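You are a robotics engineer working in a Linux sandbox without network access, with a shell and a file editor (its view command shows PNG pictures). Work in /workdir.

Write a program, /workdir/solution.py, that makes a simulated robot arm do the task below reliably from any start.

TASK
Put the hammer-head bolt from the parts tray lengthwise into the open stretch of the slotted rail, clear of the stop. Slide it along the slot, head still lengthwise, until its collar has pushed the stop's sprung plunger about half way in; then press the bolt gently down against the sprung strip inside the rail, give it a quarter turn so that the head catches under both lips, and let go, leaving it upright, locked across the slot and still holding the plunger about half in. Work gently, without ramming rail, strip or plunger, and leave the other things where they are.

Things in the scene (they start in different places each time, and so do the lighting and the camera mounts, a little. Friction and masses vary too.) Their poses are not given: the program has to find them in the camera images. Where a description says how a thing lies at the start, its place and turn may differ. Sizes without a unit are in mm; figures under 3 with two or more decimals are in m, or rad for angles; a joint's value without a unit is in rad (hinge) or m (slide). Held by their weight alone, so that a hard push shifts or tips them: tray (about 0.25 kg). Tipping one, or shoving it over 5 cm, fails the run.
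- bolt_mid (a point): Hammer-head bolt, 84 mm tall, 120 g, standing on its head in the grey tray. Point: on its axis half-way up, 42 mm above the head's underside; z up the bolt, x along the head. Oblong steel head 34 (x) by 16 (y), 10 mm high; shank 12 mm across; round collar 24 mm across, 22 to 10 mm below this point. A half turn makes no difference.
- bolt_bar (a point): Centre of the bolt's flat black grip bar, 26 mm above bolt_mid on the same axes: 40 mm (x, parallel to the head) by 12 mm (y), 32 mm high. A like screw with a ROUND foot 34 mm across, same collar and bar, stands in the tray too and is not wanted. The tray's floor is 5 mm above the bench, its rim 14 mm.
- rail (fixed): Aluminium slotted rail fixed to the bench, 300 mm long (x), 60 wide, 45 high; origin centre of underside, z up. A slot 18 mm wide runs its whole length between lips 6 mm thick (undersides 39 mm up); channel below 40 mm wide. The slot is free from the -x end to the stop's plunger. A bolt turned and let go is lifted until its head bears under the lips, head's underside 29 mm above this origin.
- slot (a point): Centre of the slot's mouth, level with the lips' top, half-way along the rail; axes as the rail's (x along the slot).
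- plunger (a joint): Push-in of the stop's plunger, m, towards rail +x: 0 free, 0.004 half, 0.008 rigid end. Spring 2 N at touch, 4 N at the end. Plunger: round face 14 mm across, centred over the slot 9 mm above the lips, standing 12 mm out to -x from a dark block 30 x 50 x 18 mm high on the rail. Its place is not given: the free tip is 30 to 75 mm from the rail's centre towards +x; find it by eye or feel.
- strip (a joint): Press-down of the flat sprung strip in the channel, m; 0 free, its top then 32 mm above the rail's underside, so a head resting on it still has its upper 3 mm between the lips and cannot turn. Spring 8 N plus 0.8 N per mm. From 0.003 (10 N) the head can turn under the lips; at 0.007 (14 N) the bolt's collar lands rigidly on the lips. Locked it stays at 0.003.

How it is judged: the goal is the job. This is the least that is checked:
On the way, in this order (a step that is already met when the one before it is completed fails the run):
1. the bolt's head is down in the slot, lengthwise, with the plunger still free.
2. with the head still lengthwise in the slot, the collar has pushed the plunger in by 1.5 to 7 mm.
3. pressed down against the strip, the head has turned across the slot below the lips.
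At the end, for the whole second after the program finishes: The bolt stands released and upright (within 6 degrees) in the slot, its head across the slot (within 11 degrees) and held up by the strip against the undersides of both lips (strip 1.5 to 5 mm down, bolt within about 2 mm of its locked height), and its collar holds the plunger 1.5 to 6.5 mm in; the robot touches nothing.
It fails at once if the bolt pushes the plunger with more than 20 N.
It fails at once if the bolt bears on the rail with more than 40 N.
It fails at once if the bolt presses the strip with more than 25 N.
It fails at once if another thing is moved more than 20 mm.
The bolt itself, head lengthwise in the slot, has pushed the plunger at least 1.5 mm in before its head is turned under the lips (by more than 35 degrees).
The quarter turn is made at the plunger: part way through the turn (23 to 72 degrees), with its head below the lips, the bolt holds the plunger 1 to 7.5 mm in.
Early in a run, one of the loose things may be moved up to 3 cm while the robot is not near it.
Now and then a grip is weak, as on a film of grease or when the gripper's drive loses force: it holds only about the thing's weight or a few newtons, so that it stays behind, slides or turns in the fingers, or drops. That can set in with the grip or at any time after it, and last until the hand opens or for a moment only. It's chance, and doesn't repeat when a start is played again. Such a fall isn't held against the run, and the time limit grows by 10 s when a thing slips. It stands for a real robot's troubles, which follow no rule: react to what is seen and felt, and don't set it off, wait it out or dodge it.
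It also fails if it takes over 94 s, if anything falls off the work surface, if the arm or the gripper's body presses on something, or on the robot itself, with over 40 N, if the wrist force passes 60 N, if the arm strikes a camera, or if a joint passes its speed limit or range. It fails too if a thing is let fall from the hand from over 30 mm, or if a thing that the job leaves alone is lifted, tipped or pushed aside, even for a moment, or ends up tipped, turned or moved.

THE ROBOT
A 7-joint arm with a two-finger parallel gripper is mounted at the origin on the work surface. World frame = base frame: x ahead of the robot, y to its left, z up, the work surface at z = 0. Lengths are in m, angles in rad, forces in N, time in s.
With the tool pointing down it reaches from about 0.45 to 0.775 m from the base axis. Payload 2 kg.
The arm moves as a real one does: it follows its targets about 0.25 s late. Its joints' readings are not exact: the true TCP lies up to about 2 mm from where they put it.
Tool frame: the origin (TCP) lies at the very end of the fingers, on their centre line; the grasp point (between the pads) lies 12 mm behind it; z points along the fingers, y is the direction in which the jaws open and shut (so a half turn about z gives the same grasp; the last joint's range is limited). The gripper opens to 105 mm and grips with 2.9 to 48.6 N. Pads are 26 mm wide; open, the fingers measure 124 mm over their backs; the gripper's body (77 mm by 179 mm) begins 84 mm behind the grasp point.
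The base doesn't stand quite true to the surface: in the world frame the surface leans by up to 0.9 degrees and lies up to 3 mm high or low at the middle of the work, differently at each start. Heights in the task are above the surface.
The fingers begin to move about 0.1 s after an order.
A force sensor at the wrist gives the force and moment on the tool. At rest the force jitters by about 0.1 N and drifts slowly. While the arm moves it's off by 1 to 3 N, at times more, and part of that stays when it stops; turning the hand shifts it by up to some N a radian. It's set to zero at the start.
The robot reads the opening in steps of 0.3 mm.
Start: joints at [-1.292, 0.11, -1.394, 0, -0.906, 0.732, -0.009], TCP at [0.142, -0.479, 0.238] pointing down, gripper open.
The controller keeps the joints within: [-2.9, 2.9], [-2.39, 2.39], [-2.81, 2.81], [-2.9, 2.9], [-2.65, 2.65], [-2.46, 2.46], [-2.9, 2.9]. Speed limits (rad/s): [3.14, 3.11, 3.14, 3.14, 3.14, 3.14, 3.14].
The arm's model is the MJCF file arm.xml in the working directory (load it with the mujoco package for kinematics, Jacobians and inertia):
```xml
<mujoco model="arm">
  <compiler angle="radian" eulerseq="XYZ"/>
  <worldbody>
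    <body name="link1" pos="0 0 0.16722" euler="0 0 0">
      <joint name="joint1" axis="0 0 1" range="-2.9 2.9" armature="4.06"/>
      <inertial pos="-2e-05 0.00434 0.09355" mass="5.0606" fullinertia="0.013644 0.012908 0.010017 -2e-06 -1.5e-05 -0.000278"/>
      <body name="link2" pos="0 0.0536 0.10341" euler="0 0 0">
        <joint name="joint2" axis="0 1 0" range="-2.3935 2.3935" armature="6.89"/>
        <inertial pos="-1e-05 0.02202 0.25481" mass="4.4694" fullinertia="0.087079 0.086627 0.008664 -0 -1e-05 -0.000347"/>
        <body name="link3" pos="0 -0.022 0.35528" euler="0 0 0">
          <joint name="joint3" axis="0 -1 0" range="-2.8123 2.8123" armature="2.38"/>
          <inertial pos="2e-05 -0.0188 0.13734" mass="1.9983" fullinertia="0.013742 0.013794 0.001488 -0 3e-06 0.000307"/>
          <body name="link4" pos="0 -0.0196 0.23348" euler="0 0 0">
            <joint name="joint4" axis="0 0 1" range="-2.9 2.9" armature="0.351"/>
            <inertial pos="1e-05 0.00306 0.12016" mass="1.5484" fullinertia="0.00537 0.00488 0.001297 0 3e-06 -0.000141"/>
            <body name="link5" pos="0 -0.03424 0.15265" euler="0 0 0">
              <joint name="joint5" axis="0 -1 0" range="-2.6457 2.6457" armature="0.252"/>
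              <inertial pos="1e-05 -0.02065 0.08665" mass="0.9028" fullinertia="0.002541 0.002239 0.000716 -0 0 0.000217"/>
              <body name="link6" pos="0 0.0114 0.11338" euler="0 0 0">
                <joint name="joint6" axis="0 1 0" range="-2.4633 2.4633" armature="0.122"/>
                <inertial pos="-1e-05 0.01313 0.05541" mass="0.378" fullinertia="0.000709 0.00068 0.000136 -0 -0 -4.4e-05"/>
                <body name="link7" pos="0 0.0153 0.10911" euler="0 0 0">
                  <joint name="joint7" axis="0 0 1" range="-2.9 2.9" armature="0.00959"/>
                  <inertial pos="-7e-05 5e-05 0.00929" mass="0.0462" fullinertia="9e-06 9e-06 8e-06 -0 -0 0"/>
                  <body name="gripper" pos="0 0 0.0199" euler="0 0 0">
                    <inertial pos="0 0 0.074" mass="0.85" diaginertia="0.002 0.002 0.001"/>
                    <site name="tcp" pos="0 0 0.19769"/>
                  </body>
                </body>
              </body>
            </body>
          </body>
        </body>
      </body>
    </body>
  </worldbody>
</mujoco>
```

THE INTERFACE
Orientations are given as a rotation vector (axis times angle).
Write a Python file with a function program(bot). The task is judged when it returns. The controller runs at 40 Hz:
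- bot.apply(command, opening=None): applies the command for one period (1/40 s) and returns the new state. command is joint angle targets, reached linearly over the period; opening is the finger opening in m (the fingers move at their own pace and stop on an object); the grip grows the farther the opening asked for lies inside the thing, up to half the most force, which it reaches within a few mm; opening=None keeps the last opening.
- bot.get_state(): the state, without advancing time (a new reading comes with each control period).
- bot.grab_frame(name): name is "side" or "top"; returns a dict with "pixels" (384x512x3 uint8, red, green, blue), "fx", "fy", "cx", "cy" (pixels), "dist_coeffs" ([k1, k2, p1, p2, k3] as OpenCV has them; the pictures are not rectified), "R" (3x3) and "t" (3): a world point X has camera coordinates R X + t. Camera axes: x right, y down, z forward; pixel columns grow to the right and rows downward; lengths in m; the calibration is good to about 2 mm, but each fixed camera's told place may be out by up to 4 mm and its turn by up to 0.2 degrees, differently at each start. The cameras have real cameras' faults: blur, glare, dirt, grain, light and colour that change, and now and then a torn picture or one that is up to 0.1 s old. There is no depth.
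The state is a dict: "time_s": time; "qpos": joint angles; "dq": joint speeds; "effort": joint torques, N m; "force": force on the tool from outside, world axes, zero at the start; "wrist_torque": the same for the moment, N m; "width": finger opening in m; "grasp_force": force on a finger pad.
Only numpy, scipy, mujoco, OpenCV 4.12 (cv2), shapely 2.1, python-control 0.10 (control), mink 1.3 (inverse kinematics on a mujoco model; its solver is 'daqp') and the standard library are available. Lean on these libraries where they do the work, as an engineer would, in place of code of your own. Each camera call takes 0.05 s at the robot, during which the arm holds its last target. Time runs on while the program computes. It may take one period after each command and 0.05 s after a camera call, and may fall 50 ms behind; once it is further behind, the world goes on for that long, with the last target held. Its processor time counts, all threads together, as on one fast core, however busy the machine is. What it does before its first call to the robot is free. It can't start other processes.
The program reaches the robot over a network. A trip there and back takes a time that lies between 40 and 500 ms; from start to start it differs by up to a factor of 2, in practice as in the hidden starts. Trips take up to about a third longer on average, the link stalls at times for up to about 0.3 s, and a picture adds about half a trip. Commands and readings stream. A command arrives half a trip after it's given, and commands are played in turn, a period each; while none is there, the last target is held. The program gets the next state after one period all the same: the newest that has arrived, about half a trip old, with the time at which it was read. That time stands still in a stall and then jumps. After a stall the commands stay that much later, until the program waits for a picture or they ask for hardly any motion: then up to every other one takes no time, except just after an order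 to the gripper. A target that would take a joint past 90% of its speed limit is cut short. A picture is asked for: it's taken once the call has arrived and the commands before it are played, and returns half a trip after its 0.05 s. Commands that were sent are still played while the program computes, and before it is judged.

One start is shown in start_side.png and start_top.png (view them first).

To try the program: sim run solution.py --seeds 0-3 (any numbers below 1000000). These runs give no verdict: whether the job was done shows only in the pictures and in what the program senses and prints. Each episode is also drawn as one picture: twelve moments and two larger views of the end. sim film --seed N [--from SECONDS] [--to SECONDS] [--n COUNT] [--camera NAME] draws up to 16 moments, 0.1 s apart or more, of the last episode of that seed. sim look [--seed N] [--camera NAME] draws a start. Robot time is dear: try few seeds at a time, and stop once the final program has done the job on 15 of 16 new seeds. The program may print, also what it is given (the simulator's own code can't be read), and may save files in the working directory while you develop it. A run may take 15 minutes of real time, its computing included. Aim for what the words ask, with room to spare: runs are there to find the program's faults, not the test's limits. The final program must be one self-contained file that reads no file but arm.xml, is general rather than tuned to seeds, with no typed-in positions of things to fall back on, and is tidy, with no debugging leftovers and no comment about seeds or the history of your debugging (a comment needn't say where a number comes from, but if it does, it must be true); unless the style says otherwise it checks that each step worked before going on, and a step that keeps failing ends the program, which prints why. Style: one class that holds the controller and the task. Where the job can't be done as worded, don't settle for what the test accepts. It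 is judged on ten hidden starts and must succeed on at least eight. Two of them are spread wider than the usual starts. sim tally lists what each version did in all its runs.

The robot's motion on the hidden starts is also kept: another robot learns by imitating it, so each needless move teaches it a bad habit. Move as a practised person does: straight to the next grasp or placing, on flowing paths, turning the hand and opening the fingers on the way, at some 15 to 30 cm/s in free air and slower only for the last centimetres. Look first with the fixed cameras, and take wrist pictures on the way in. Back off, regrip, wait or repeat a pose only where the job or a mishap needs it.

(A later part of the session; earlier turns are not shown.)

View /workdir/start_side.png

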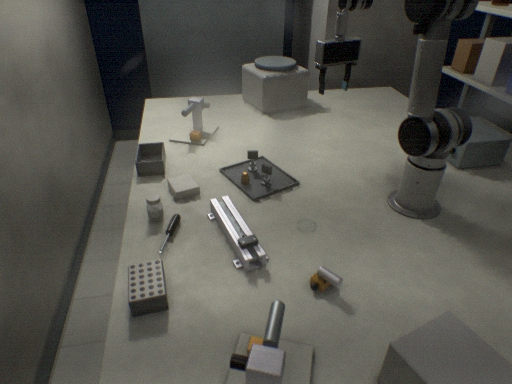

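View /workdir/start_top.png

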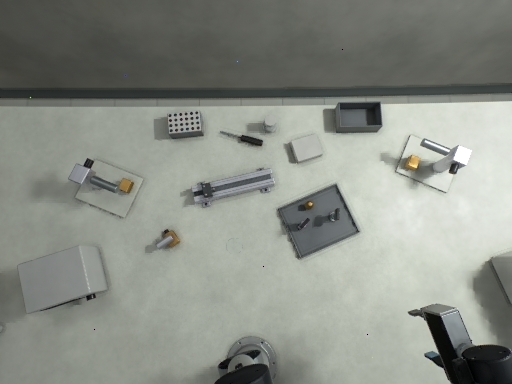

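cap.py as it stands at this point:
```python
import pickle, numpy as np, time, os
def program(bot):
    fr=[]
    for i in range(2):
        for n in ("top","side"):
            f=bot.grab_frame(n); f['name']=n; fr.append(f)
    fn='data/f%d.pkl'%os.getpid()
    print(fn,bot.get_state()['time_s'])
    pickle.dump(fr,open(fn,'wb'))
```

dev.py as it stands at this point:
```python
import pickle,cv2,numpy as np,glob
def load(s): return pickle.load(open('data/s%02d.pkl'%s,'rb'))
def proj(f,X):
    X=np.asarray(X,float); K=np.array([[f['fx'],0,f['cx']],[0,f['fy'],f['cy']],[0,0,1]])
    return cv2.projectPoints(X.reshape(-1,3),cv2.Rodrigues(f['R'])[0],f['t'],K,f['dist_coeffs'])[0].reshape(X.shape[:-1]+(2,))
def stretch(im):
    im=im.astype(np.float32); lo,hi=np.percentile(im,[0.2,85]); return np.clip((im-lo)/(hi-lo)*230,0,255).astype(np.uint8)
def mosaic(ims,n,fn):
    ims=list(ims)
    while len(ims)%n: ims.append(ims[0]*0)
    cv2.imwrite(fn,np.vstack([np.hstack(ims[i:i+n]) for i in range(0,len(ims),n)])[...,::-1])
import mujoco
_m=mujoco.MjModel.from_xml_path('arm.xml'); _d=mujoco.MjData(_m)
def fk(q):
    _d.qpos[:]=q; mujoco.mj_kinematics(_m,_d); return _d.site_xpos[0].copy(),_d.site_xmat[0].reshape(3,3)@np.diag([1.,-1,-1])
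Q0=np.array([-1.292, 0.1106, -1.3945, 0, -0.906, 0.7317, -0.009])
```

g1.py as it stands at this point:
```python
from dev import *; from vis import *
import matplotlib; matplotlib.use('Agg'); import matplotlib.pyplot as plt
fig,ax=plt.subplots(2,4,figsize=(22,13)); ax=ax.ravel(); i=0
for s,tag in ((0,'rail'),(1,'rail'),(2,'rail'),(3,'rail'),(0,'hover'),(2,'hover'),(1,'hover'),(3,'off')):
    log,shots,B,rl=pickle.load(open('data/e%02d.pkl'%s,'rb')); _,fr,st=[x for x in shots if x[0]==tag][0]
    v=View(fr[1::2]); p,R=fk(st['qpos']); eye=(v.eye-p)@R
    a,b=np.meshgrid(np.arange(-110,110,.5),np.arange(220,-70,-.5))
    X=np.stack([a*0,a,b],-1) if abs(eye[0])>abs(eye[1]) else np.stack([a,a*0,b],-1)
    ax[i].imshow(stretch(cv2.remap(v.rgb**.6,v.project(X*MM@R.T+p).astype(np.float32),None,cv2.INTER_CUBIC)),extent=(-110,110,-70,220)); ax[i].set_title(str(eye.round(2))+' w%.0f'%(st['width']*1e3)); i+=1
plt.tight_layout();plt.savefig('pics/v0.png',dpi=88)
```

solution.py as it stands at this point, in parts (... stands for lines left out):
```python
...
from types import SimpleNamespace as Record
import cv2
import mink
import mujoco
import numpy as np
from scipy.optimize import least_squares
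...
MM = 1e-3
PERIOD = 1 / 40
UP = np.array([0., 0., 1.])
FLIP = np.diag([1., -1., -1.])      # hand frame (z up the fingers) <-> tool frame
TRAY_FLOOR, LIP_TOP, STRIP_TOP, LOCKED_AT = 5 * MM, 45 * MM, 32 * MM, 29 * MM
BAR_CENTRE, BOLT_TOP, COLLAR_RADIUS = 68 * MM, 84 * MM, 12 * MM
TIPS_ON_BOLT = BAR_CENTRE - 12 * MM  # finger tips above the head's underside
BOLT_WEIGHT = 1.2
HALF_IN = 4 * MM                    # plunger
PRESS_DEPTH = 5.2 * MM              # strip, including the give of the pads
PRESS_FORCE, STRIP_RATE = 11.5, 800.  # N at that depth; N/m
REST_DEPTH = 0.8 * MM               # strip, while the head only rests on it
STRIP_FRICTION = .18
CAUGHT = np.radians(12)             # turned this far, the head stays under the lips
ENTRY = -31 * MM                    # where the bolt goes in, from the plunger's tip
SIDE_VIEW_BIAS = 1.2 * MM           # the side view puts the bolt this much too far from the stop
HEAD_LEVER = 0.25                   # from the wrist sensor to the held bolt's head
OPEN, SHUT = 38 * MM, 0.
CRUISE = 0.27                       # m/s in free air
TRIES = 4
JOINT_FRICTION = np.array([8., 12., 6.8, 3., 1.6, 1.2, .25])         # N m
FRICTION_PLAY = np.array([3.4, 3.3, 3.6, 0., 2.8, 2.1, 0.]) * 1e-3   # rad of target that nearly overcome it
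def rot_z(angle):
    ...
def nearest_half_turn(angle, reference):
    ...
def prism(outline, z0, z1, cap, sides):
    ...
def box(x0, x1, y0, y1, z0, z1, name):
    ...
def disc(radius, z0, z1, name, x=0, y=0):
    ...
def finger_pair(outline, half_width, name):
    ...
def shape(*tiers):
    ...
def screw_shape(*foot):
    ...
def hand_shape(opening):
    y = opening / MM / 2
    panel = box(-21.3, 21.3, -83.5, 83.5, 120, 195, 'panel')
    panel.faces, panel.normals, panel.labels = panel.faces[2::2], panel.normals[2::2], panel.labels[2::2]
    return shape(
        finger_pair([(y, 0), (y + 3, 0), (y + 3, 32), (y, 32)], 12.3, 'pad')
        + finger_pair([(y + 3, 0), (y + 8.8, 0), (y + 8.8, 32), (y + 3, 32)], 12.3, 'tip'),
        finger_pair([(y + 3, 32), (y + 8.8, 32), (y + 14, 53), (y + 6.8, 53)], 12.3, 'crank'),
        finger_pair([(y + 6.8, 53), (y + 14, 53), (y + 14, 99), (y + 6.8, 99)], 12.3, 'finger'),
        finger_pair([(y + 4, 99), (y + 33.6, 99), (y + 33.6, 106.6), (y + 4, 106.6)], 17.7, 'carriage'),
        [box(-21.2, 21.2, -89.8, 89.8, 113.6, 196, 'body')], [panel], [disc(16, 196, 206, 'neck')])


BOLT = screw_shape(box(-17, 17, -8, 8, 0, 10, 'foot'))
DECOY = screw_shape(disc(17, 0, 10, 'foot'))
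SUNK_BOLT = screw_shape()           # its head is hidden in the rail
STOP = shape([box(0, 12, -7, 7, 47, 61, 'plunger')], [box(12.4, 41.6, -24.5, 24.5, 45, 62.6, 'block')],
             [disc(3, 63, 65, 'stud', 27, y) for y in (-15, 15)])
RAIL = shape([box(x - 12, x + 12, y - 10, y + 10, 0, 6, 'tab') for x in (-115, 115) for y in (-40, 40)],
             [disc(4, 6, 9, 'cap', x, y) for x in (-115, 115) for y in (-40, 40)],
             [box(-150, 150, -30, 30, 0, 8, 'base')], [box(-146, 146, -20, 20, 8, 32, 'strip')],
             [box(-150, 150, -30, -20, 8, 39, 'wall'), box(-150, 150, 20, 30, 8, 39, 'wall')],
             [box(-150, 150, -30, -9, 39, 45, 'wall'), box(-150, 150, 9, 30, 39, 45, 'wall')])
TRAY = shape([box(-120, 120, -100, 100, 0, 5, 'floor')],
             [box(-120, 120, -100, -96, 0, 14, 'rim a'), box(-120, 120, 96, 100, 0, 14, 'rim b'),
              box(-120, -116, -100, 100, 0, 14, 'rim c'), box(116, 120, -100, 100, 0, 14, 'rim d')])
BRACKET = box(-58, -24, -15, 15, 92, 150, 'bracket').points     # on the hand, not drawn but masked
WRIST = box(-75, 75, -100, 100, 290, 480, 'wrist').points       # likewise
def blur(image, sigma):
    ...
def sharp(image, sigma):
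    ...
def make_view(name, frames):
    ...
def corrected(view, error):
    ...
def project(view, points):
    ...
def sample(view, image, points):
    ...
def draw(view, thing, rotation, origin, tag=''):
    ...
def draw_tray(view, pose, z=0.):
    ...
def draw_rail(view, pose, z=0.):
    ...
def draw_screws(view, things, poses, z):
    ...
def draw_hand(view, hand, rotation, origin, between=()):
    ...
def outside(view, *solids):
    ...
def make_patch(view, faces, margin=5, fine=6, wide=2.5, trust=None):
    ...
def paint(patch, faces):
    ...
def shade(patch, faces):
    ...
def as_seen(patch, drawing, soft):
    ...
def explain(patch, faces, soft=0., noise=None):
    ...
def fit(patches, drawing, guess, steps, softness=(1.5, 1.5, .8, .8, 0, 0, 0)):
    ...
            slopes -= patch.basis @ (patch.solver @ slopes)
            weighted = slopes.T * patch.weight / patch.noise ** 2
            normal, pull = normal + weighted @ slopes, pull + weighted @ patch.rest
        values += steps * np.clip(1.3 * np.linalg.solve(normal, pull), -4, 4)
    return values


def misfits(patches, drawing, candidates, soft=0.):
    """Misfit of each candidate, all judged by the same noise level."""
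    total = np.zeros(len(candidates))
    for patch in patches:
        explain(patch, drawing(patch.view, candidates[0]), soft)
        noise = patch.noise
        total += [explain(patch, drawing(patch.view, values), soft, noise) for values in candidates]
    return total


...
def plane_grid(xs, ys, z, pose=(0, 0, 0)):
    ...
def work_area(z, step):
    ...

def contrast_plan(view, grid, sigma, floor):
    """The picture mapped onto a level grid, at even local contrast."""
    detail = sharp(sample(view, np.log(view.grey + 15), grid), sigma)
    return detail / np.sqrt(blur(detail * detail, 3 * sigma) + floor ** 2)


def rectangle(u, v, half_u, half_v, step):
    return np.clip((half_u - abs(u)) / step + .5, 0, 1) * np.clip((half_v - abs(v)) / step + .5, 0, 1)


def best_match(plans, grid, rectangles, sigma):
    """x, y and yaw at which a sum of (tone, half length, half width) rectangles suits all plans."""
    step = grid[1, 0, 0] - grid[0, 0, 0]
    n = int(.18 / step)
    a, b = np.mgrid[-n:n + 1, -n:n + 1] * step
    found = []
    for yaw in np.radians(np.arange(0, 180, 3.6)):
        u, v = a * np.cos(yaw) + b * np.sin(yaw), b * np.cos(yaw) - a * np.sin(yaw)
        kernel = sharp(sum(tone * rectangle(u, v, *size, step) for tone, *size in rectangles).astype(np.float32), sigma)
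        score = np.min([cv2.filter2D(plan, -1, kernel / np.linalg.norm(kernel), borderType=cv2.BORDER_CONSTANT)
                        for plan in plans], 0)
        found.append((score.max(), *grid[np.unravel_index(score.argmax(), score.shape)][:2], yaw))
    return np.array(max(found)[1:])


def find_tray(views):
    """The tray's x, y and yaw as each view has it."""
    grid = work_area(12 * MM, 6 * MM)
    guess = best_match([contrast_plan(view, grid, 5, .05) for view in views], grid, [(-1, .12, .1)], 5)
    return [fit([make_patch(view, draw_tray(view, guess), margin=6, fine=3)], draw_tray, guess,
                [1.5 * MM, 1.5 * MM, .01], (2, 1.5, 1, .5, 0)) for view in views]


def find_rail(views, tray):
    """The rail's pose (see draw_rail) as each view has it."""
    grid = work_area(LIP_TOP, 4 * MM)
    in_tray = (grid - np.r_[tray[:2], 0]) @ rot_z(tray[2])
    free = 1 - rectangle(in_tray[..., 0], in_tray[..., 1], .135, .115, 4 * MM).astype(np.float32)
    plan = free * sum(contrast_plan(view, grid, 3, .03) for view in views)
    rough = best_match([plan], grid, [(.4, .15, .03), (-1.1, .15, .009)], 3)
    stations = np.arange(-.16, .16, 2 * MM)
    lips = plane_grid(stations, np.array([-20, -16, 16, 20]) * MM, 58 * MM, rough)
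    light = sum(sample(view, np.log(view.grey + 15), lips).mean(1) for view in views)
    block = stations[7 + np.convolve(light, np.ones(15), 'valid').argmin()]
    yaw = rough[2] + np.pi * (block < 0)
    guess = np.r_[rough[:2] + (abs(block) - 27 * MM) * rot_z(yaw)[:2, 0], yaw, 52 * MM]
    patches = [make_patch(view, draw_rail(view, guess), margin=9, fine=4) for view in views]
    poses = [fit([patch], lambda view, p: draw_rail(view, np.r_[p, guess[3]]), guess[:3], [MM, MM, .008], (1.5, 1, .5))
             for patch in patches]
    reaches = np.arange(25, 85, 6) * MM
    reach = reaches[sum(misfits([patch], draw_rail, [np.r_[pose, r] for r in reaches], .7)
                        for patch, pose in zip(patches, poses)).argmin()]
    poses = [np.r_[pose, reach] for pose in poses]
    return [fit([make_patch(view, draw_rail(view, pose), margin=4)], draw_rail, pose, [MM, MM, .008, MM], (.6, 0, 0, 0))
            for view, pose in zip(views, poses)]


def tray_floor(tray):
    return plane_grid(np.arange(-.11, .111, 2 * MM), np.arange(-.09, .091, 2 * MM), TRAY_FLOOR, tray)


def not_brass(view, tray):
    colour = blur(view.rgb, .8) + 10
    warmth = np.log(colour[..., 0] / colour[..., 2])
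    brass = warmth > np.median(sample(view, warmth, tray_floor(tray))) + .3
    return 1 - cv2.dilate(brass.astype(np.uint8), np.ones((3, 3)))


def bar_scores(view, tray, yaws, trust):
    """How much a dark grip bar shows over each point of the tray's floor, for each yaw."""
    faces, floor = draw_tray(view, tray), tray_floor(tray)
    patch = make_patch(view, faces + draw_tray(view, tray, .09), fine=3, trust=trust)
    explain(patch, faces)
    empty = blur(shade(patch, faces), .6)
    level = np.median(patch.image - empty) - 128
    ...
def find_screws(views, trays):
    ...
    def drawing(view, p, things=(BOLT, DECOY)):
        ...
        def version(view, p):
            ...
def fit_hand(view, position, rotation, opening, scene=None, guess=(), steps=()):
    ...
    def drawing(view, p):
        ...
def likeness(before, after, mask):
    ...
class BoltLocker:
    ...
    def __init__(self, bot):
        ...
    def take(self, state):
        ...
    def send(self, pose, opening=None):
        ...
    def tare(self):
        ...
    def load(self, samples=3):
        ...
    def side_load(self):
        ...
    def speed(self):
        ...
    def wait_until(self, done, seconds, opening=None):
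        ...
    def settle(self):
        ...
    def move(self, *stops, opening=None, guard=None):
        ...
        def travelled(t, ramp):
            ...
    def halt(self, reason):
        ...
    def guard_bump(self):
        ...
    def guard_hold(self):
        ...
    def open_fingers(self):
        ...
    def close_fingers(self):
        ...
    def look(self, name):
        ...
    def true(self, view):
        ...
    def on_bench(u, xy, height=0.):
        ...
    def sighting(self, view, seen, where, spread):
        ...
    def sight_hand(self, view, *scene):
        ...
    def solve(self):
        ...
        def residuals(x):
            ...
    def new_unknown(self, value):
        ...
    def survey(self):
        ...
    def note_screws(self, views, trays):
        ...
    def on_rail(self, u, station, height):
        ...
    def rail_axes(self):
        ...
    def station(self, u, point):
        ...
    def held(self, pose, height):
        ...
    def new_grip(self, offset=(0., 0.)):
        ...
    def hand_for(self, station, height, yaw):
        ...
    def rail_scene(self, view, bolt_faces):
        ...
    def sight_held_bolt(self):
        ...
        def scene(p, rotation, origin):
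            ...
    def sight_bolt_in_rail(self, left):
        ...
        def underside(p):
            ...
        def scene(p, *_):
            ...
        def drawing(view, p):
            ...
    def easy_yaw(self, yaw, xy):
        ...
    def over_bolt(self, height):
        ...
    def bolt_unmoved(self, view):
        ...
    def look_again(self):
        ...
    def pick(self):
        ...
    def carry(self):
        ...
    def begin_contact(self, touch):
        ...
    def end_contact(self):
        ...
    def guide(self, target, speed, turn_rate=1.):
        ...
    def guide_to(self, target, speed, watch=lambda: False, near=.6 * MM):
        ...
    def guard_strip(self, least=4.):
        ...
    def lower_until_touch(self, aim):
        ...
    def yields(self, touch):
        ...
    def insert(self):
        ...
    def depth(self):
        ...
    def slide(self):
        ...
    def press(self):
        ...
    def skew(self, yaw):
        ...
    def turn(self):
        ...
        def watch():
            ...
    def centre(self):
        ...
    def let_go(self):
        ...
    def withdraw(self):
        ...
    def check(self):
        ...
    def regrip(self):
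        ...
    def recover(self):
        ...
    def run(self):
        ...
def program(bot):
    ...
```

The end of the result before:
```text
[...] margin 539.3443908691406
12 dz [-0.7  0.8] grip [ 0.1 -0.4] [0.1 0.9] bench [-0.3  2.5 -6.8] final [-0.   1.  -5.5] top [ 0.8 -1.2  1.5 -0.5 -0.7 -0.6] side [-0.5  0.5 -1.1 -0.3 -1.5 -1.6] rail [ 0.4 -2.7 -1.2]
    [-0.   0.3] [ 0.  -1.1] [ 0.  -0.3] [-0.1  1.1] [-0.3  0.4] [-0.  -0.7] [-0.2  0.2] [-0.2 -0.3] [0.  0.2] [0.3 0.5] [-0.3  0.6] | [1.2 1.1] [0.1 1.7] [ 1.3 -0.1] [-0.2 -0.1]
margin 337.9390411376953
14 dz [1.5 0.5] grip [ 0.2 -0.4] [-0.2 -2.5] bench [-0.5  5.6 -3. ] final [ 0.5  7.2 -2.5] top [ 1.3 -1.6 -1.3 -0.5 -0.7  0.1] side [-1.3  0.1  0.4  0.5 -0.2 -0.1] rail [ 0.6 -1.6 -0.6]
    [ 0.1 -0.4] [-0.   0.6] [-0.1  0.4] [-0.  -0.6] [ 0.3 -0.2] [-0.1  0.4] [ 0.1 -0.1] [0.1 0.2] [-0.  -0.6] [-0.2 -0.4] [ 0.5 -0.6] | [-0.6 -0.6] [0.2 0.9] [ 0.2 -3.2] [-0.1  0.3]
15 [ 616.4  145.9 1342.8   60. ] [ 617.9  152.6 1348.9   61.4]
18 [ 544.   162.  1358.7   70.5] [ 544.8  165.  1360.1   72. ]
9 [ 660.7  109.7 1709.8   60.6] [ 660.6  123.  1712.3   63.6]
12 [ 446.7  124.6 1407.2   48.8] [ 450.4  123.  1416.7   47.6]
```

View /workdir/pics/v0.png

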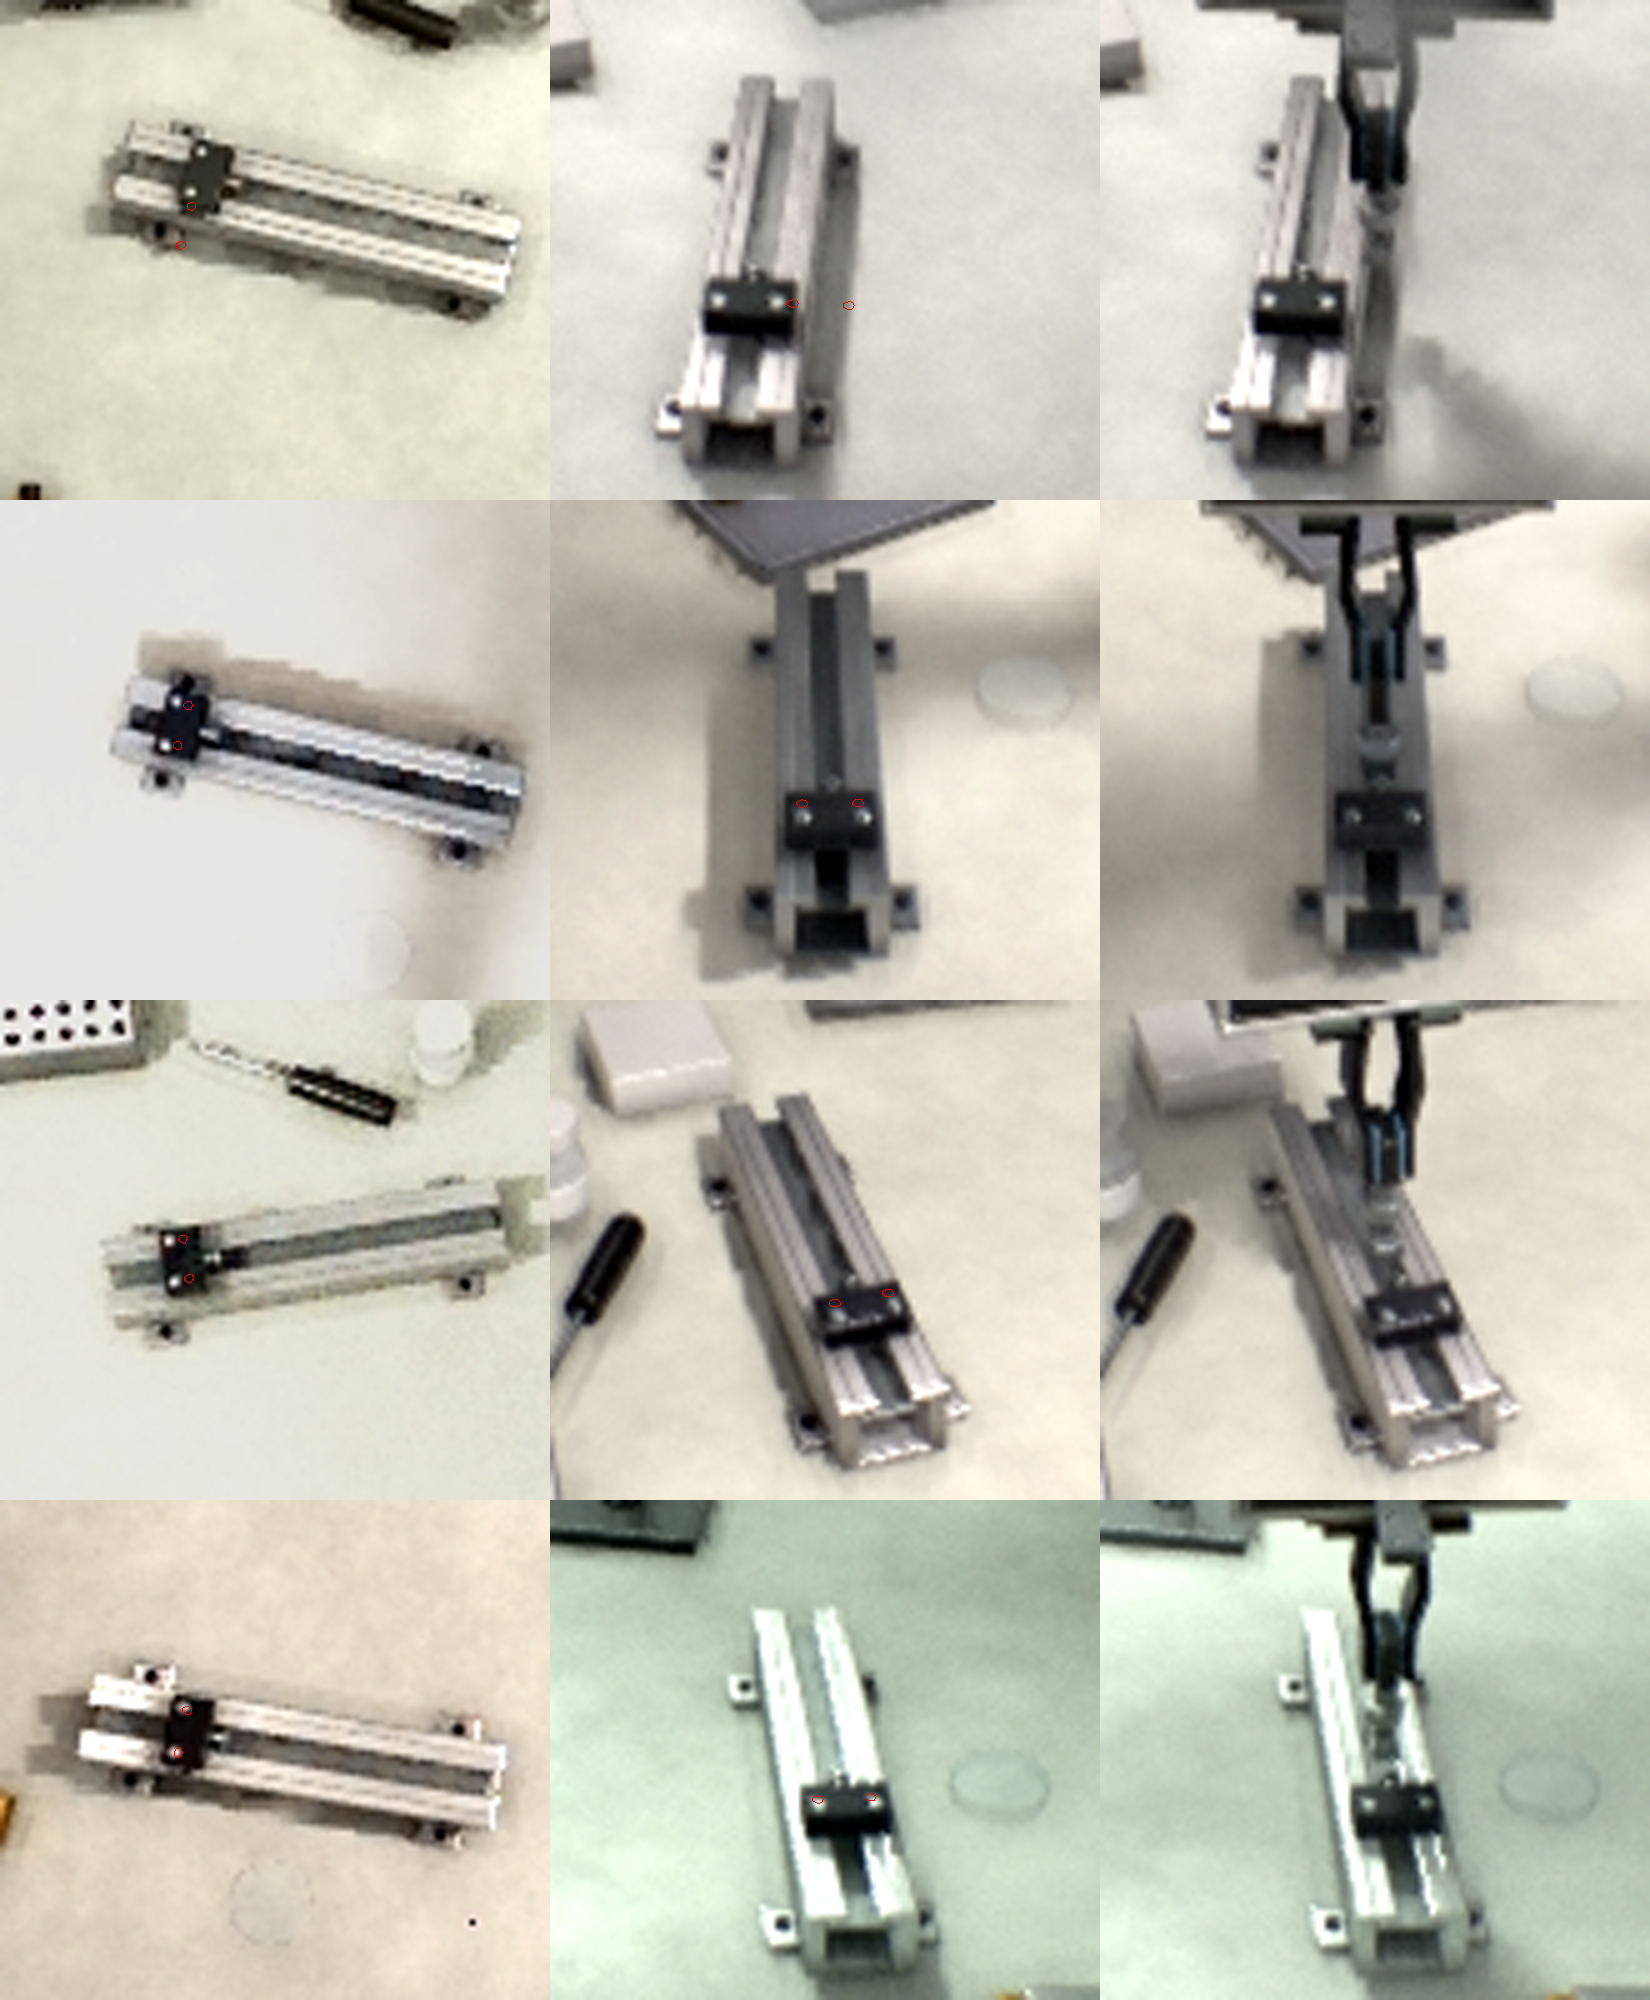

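```bash
cd /workdir; sed -i 's/range(2)/range(3)/' cap.py; sim run cap.py --seeds 24-59 > cap.log; python - <<'E'
import re,os
t=open('cap.log').read()
for s,f,tt in re.findall(r'seed (\d+):.*?(data/f\d+.pkl) ([\d.]+)',t,re.S): os.rename(f,'data/s%02d.pkl'%int(s))
s=open('solution.py').read()
i=s.index("def rectangle("); j=s.index("def tray_floor")
s=s[:i]+'''def rectangle(u, v, half_u, half_v, step):
    return np.clip((half_u - abs(u)) / step + .5, 0, 1) * np.clip((half_v - abs(v)) / step + .5, 0, 1)


def match(plan, step, rectangles, yaw, sigma):
    """How well a sum of (tone, centre, half length, half width) rectangles suits each point of a plan."""
    n = int(max(abs(centre) + np.hypot(*size) for _, centre, *size in rectangles) / step + 2 * sigma)
    a, b = np.mgrid[-n:n + 1, -n:n + 1] * step
    u, v = a * np.cos(yaw) + b * np.sin(yaw), b * np.cos(yaw) - a * np.sin(yaw)
    pattern = sum(tone * rectangle(u - centre, v, *size, step) for tone, centre, *size in rectangles)
    kernel = sharp(pattern.astype(np.float32), sigma)
    return cv2.filter2D(plan, -1, kernel / np.linalg.norm(kernel), borderType=cv2.BORDER_CONSTANT)


def best_pose(grid, yaws, score):
    scores = np.array([score(yaw) for yaw in yaws])
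    k, i, j = np.unravel_index(scores.argmax(), scores.shape)
    global SC; SC=scores
    return np.r_[grid[i, j, :2], yaws[k]]


def find_tray(views):
    """The tray's x, y and yaw as each view has it."""
    grid = work_area(12 * MM, 6 * MM)
    plans = [contrast_plan(view, grid, 5, .05) for view in views]
    guess = best_pose(grid, np.radians(np.arange(0, 180, 4)),
                      lambda yaw: np.minimum(*(match(plan, 6 * MM, [(-1, 0, .12, .1)], yaw, 5) for plan in plans)))
    return [fit([make_patch(view, draw_tray(view, guess), margin=6, fine=3)], draw_tray, guess,
                [1.5 * MM, 1.5 * MM, .01], (2, 1.5, 1, .5, 0)) for view in views]


def spot_rail(views, tray):
    """Rough x and y of the stop's block and the rail's yaw: a dark spot on a dark line between light ones."""
    step = 4 * MM
    grid = work_area(LIP_TOP, step)
    in_tray = (grid - np.r_[tray[:2], 0]) @ rot_z(tray[2])
    free = 1 - rectangle(in_tray[..., 0], in_tray[..., 1], .135, .115, step).astype(np.float32)
    lines = free * sum(contrast_plan(view, grid, 3, .03) for view in views)
    spots = free * sum(sharp(blur(sample(view, np.log(view.grey + 15), grid + 11 * MM * UP), 2.5), 5) for view in views)
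    slot = [(.4, -.12, .09, .03), (-1.1, -.12, .09, .009)]
    return best_pose(grid, np.radians(np.arange(0, 360, 4)),
                     lambda yaw: np.maximum(match(lines, step, slot, yaw, 3), 0) * np.maximum(-spots, 0))


def find_rail(views, tray):
    """The rail's pose (see draw_rail) as each view has it."""
    block = spot_rail(views, tray)
    guess = np.r_[block[:2] - 27 * MM * rot_z(block[2])[:2, 0], block[2], 52 * MM]
    patches = [make_patch(view, draw_rail(view, guess), margin=9, fine=4) for view in views]
    poses = []
    for patch in patches:
        pose = fit([patch], lambda view, p: draw_rail(view, np.r_[p, guess[3]]), guess[:3], [MM, MM, .008], (2, 1.5, 1, .5))
        near_stop = make_patch(patch.view, draw(patch.view, STOP, rot_z(pose[2]), np.r_[pose[:2], 0]), margin=7)
        along = [np.r_[pose[:2] + way * rot_z(pose[2])[:2, 0], pose[2], 30 * MM] for way in np.arange(-18, 19, 2) * MM]
        poses.append(along[misfits([near_stop], draw_rail, along, robust=False).argmin()][:3])
    reaches = np.arange(27, 80, 5) * MM
    reach = reaches[sum(misfits([patch], draw_rail, [np.r_[pose, r] for r in reaches], .7)
                        for patch, pose in zip(patches, poses)).argmin()]
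    poses = [np.r_[pose, reach] for pose in poses]
    return [fit([make_patch(view, draw_rail(view, pose), margin=4)], draw_rail, pose, [MM, MM, .008, MM], (.5, 0, 0, 0))
            for view, pose in zip(views, poses)]


'''+s[j:]
s=s.replace("candidates, soft=0.):","candidates, soft=0., robust=True):").replace("        noise = patch.noise\n","        noise = patch.noise * (1 if robust else 3)\n")
open('solution.py','w').write(s)
E
cat > t7.py <<'E'
from dev import *; import solution; from solution import *; import time
from multiprocessing import Pool
np.set_printoptions(suppress=True,linewidth=220,precision=1)
def views(s):
    fr=load(s); fr=(fr+fr)[:6]; return [make_view('top',fr[0::2]),make_view('side',fr[1::2])]
def job(s):
    V=views(s); T=find_tray(V); t=time.time(); R=find_rail(V,T[0]); t=time.time()-t; ims=[]
    sc=solution.SC; k,i,j=np.unravel_index(sc.argmax(),sc.shape); top=sc.max(); sc=sc.copy(); sc[max(k-5,0):k+6,max(i-6,0):i+7,max(j-8,0):j+9]=0
    for v,p in zip(V,R):
        u,w=project(v,np.r_[p[:2]+.02*rot_z(p[2])[:2,0],.055]).round().astype(int); lo=np.array([u-16,w-16])
        im=cv2.resize(stretch(v.rgb[w-16:w+16,u-16:u+16]),None,fx=5,fy=5,interpolation=cv2.INTER_CUBIC)
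        for l,uv in draw_rail(v,p):
            if l in('stud top','block top'): cv2.polylines(im,[((uv-lo+.5)*5).astype(np.int32)],True,(255,0,0))
        ims.append(im)
    return '%d %.2f %s %s %.2f'%(s,sc.max()/top,R[0]*1e3,(R[1]-R[0])*1e3,t),ims
if __name__=='__main__':
    r=Pool(4).map(job,range(60)); print(*[x[0] for x in r],sep='\n'); mosaic(sum([x[1] for x in r],[]),12,'pics/v0.png')
E
export OMP_NUM_THREADS=1 OPENBLAS_NUM_THREADS=1; python t7.py
```

View /workdir/pics/v0.png

```text
0 0.48 [ 578.5  252.4 1328.    69. ] [-5.2 -6.3 -1.1 -3.5] 0.82
1 0.68 [ 643.3  196.7 1797.    43.2] [ 5.9 -1.6 -3.5 -0.3] 0.81
2 0.46 [ 597.6  213.9 1363.5   58.2] [ 1.4  5.1  4.1 -1.5] 0.84
3 0.68 [ 553.8  185.1 1607.3   33.7] [-1.2  4.9  3.   1.9] 0.79
4 0.53 [ 690.9   86.5 1357.7   57.3] [5.3 5.7 4.9 0.8] 0.75
5 0.50 [ 670.7  167.8 1458.6   33.3] [ 1.6 -0.5  5.7 -1. ] 0.69
6 0.50 [ 675.5   65.6 1510.    74.9] [ 2.1  0.7 -3.8 -1.9] 0.68
7 0.49 [ 589.2  183.6 1431.3   44.8] [ 1.3 -3.4  3.7 -1.6] 0.74
8 0.41 [ 524.2  216.6 1713.2   68.4] [-2.9 -3.  -0.9 -0. ] 0.77
9 0.49 [ 660.4  112.8 1709.    63.2] [ 0.1 12.2  3.7 -2.2] 0.69
10 0.61 [ 601.8  155.4 1392.4   54.4] [-0.6  3.7  3.3 -1.8] 0.73
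11 0.82 [ 851.6 -455.1 4714.    28.6] [  4.    4.3  83.3 -11.2] 0.68
12 0.34 [ 446.3  122.3 1407.4   46.7] [ 3.7 -2.   9.  -1.3] 0.79
13 0.83 [ 607.3  173.2 1449.    35.4] [-3.6 -1.8  1.4 -0. ] 0.74
14 0.67 [ 624.2  109.  1756.2   58.9] [ 3.5 -0.  -7.1  3.9] 0.79
15 0.46 [ 654.8  135.3 1340.1   55.5] [-0.   3.6  4.5  1.8] 0.82
16 0.51 [ 618.8   41.5 1492.6   58.6] [ 4.7 -4.2  1.2 -1.8] 0.76
17 0.55 [ 559.1  154.9 1505.    41.1] [  3.7 -11.5   3.3  -1.7] 0.77
18 0.76 [ 544.5  164.2 1358.4   72.7] [1.2 5.7 2.8 2.8] 0.80
19 0.39 [ 483.6   87.  1351.1   44.7] [ 2.9 -6.7  2.7 -1.4] 0.82
20 0.64 [ 541.6  186.  1584.4   49.6] [ 4.   2.1 -6.8 -1.3] 0.80
21 0.85 [ 698.9  100.1 1360.8   59.5] [-6.   3.6  3.   2.2] 0.75
22 0.88 [ 537.9  107.2 1644.    51. ] [-0.7  3.4  1.  -0.2] 0.78
23 0.40 [ 519.1  296.3 1374.    60.5] [-1.1  0.2  6.5 -1.6] 0.88
24 0.36 [ 489.   260.8 1569.2   55.3] [  3.1 -13.4   6.7  -0.4] 0.85
25 0.57 [ 522.   186.9 1506.    30.1] [ 2.9  3.9 -4.9 -0.2] 0.82
26 0.89 [ 848.9 -453.6 4721.1   48. ] [  8.7 -15.8  67.8  -1.6] 0.78
27 0.52 [ 670.2  247.1 1484.1   73.1] [-8.  -0.3 -2.1 -1.4] 0.87
28 0.54 [ 605.4  177.4 1340.2   34. ] [ 1.9 -5.6 -3.  -3. ] 0.83
29 0.56 [ 634.7  150.  1456.1   33.7] [ 2.2 15.5 -6.3  3.8] 0.75
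30 0.76 [ 467.5  278.7 1618.7   67.3] [ 9.2  2.  -1.4 -1.6] 0.85
31 0.48 [ 499.   248.5 1555.4   63.4] [-10.1  -9.4  -0.9  -3. ] 0.86
32 0.55 [ 496.2  187.2 1480.2   62.3] [ 2.9 -6.9  2.8 -0.1] 0.80
33 0.55 [ 489.1  232.2 1446.3   57.9] [ 1.1  2.8 -1.2 -2. ] 0.84
34 0.47 [ 424.3  260.9 1646.4   52.6] [-0.7  7.  -1.4 -1.4] 0.88
35 0.53 [ 642.3  188.9 1791.4   35.2] [-2.5 -0.   1.7 -1.7] 0.80
36 0.73 [ 658.3  171.6 1522.8   60.4] [ 0.  -0.5 -0.2  0.6] 0.79
37 0.64 [ 634.4  210.  1676.5   46.3] [ 2.2  6.6 -6.7  0.4] 0.82
38 0.45 [ 639.4  192.6 1641.7   74.5] [-1.1  3.6 -4.3 -1.4] 0.82
39 0.79 [ 682.2   72.6 1470.6   58.1] [ 1.5 -4.9  6.4 -2. ] 0.77
40 0.56 [ 551.6   89.1 1353.    64.3] [ 7.1  5.5 -6.8  1.4] 0.74
41 0.40 [ 678.5  217.4 1740.5   68.7] [ 3.8 -6.6 -9.1 -1.8] 0.83
42 0.48 [ 673.6  212.6 1668.4   35.7] [-0.2 -3.2  3.7 -1.5] 0.83
43 0.54 [ 593.3   30.6 1742.8   57.3] [ -0.2  -4.  -13.7  -0.4] 0.82
44 0.80 [ 488.   178.9 1803.4   38.3] [ 0.9  6.1 -7.3  1.2] 0.86
45 0.69 [ 656.   105.1 1728.6   53.3] [-4.2  4.7 -0.7 -0.2] 0.83
46 0.54 [ 644.1  107.3 1634.6   72.4] [ 3.8  5.2 -4.4 -0.1] 0.79
47 0.46 [ 522.7  158.7 1366.6   73. ] [-4.3  4.5  1.4 -0.6] 0.82
48 0.73 [ 680.4   58.4 1666.9   61.2] [ 0.  10.9  0.1  0.4] 0.76
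49 0.52 [ 479.9  269.2 1626.3   60.8] [-3.6 -3.5  4.  -0.9] 0.85
50 0.88 [ 550.4  245.7 1806.1   41.8] [5.2 7.3 5.2 0. ] 0.88
51 0.77 [ 571.2  232.  1432.3   61. ] [ 0.3  9.7 -0.7  5.1] 0.85
52 0.41 [ 631.8  138.2 1321.3   51.6] [ 0.5  1.7 -1.2  1.6] 0.81
53 0.39 [ 604.4  226.6 1787.6   35.9] [ 2.2 -2.5 -2.9 -1.3] 0.88
54 0.70 [ 669.3   28.4 1610.1   33.6] [-6.   4.6 -1.  -0. ] 0.78
55 0.71 [ 489.8  106.  1435.3   52.8] [ 9.1 -0.3  2.8 -0.4] 0.82
56 0.69 [ 576.4  163.2 1683.2   57.6] [-1.   9.  -7.1 -2.4] 0.80
57 0.49 [ 633.4   75.7 1489.3   46.5] [ 1.3 -8.4  1.3  0.7] 0.75
58 0.44 [ 565.7  282.  1423.3   67.1] [1.9 5.8 0.4 0.4] 0.88
59 0.59 [ 557.7  267.9 1506.5   39.8] [-3.4  6.2 -3.   0.8] 0.88
```

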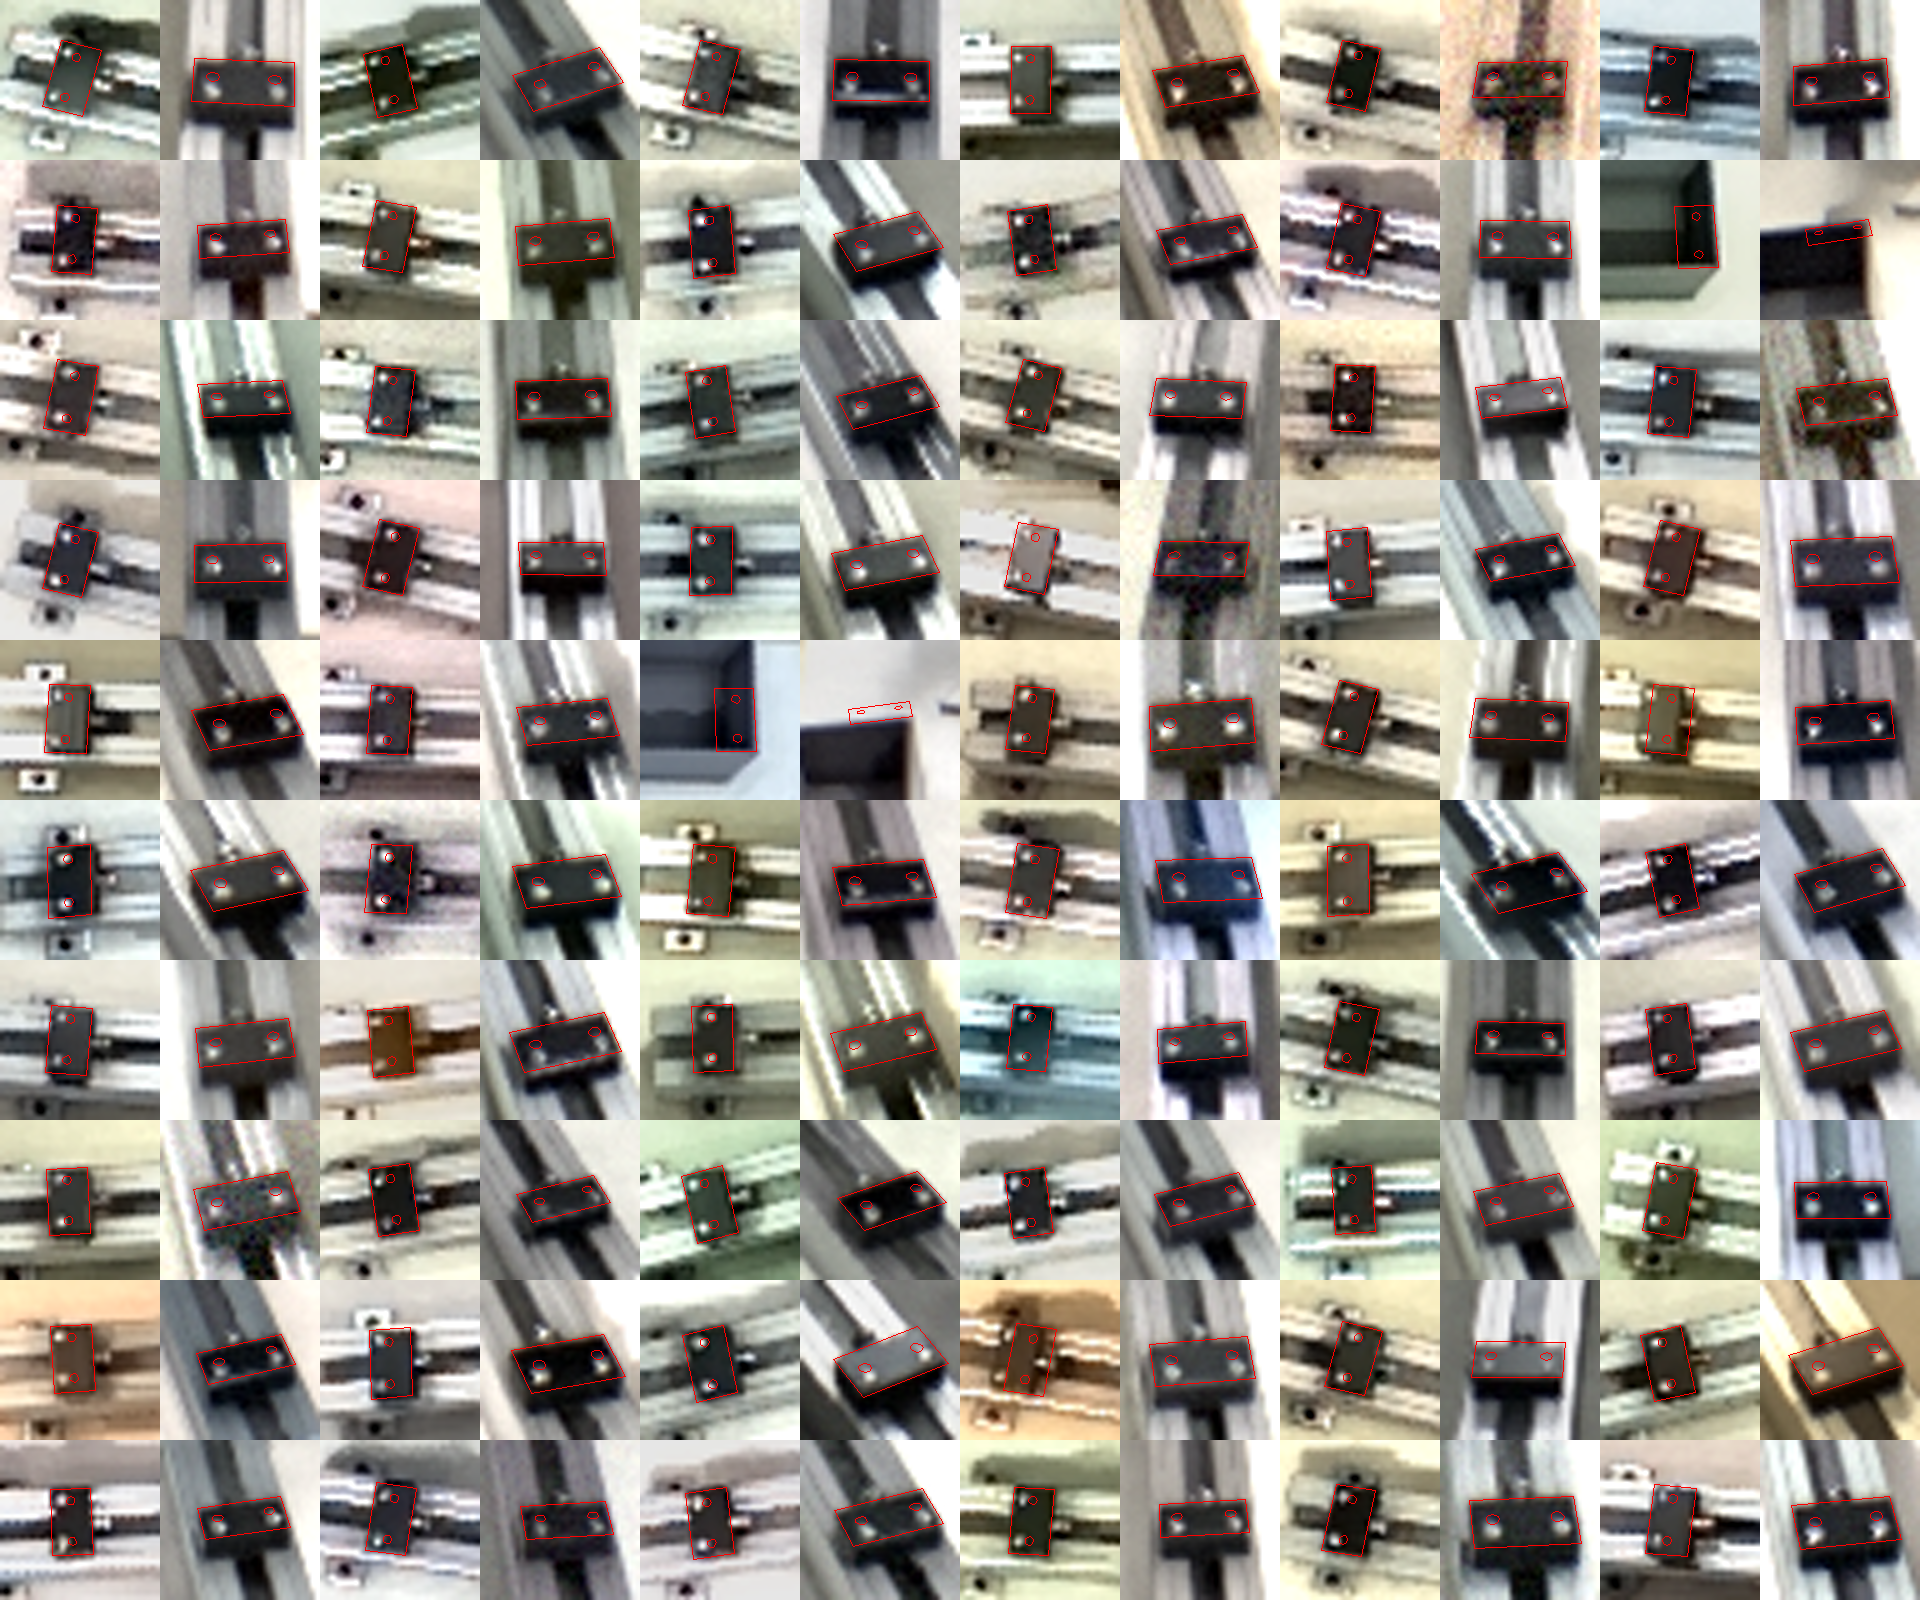

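```bash
cd /workdir; python - <<'E'
s=open('solution.py').read()
s=s.replace("""    lines = free * sum""","""    free *= np.linalg.norm(grid, axis=2) < .83
    lines = free * sum""").replace("disc(3, 63, 65, 'stud', 27, y)","disc(3, 63, 64, 'stud', 32.5, y)")
s=s.replace("""    spots = free * sum(sharp(blur(sample(view, np.log(view.grey + 15), grid + 11 * MM * UP), 2.5), 5) for view in views)
""","""    darks = [cv2.morphologyEx(blur(sample(view, np.log(view.grey + 15), grid + 11 * MM * UP), 2), cv2.MORPH_BLACKHAT,
                              np.ones((19, 19))) for view in views]
    spots = free * blur(darks[0] * darks[1], 1.5)
""").replace("* np.maximum(-spots, 0))","* np.sqrt(spots))")
open('solution.py','w').write(s)
E
cat > g3.py <<'E'
from t7 import *
g0=np.array([12.4,24.5,62.6,32.5,15,64,3,146,115,40,9,7.])
def shapes(g):
    a,w,h,sx,sy,sz,sr,sl,tx,ty,cz,pr=g
    return (shape([box(0,12,-pr,pr,54-pr,54+pr,'plunger')],[box(a,54-a,-w,w,45,h,'block')],[disc(sr,62,sz,'stud',sx,y) for y in(-sy,sy)]),
     shape([box(x - 12, x + 12, y - 10, y + 10, 0, 6, 'tab') for x in (-tx, tx) for y in (-40, 40)],[disc(4, 6, cz, 'cap', x, y) for x in (-tx, tx) for y in (-ty, ty)],
             [box(-150, 150, -30, 30, 0, 8, 'base')], [box(-sl, sl, -20, 20, 8, 32, 'strip')],[box(-150, 150, -30, -20, 8, 39, 'wall'), box(-150, 150, 20, 30, 8, 39, 'wall')],[box(-150, 150, -30, -9, 39, 45, 'wall'), box(-150, 150, 9, 30, 39, 45, 'wall')]))
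def dr(v,p,S):
    R,t=rot_z(p[2]),np.r_[p[:2],0]; return draw(v,S[1],R,t-p[3]*R[:,0])+draw(v,S[0],R,t)
def init(s):
    V=views(s); return list(zip(V,find_rail(V,find_tray(V)[0])))
def step(a):
    (v,p),g=a; S=shapes(g); st=np.array([MM,MM,.008,MM]); P=make_patch(v,dr(v,p,S),margin=4); p=fit([P],lambda v,p:dr(v,p,S),p,st,(0,0)); explain(P,dr(v,p,S))
    ds=[(dr(v,p+d,S),dr(v,p-d,S)) for d in np.diag(st)]+[(dr(v,p,shapes(g+d)),dr(v,p,shapes(g-d))) for d in np.eye(len(g))]
    J=np.array([as_seen(P,shade(P,a)-shade(P,b),0).ravel()/2 for a,b in ds]).T; J-=P.basis@(P.solver@J)
    h=(J.T*P.weight)@J/P.noise**2; b=J.T@(P.weight*P.rest)/P.noise**2; K=h[4:,:4]@np.linalg.inv(h[:4,:4])
    return (v,p),h[4:,4:]-K@h[:4,4:],b[4:]-K@b[:4]
if __name__=='__main__':
    pool=Pool(4); D=sum(pool.map(init,range(28,60)),[]); g=g0.copy()
    for it in range(7):
        r=pool.map(step,[(d,g) for d in D]); D=[x[0] for x in r]; g+=np.clip(1.5*np.linalg.solve(sum(x[1] for x in r)+np.eye(len(g)),sum(x[2] for x in r)),-2,2); print(g)
    d=np.array([D[i+1][1]-D[i][1] for i in range(0,len(D),2)])*1e3; print(d.mean(0),d.std(0))
E
export OMP_NUM_THREADS=1 OPENBLAS_NUM_THREADS=1; python t7.py | awk '{printf "%s:%s ",$1,$2}'; python g3.py
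```

```text
0:0.54 1:0.52 2:0.49 3:0.55 4:0.47 5:0.48 6:0.49 7:0.50 8:0.45 9:0.48 10:0.53 11:0.54 12:0.47 13:0.55 14:0.47 15:0.50 16:0.36 17:0.49 18:0.54 19:0.40 20:0.55 21:0.63 22:0.65 23:0.42 24:0.42 25:0.51 26:0.50 27:0.56 28:0.46 29:0.63 30:0.47 31:0.52 32:0.42 33:0.53 34:0.56 35:0.51 36:0.54 37:0.58 38:0.57 39:0.53 40:0.49 41:0.46 42:0.52 43:0.61 44:0.65 45:0.53 46:0.50 47:0.63 48:0.59 49:0.47 50:0.45 51:0.70 52:0.39 53:0.33 54:0.62 55:0.58 56:0.53 57:0.47 58:0.41 59:0.49 [ 12.4  24.5  61.6  33.5  15.8  64.7   3.5 145.3 115.1  39.2   9.8   6.5]
[ 12.5  24.6  61.4  33.7  15.9  64.9   3.4 144.9 115.1  38.9  10.6   6. ]
[ 12.5  24.6  61.3  33.8  15.9  64.9   3.4 144.5 115.2  38.7  11.3   5.7]
[ 12.5  24.6  61.3  33.8  15.9  64.9   3.4 144.3 115.2  38.7  11.8   5.4]
[ 12.5  24.7  61.3  33.8  15.9  64.8   3.4 144.1 115.2  38.6  12.3   5.2]
[ 12.5  24.7  61.3  33.8  15.9  64.8   3.4 143.9 115.2  38.6  12.8   5.1]
[ 12.5  24.7  61.2  33.8  15.9  64.8   3.4 143.8 115.2  38.6  13.4   5.1]
[ 0.5  0.5 -1.3 -1.3] [3.9 5.4 4.1 1.7]
```

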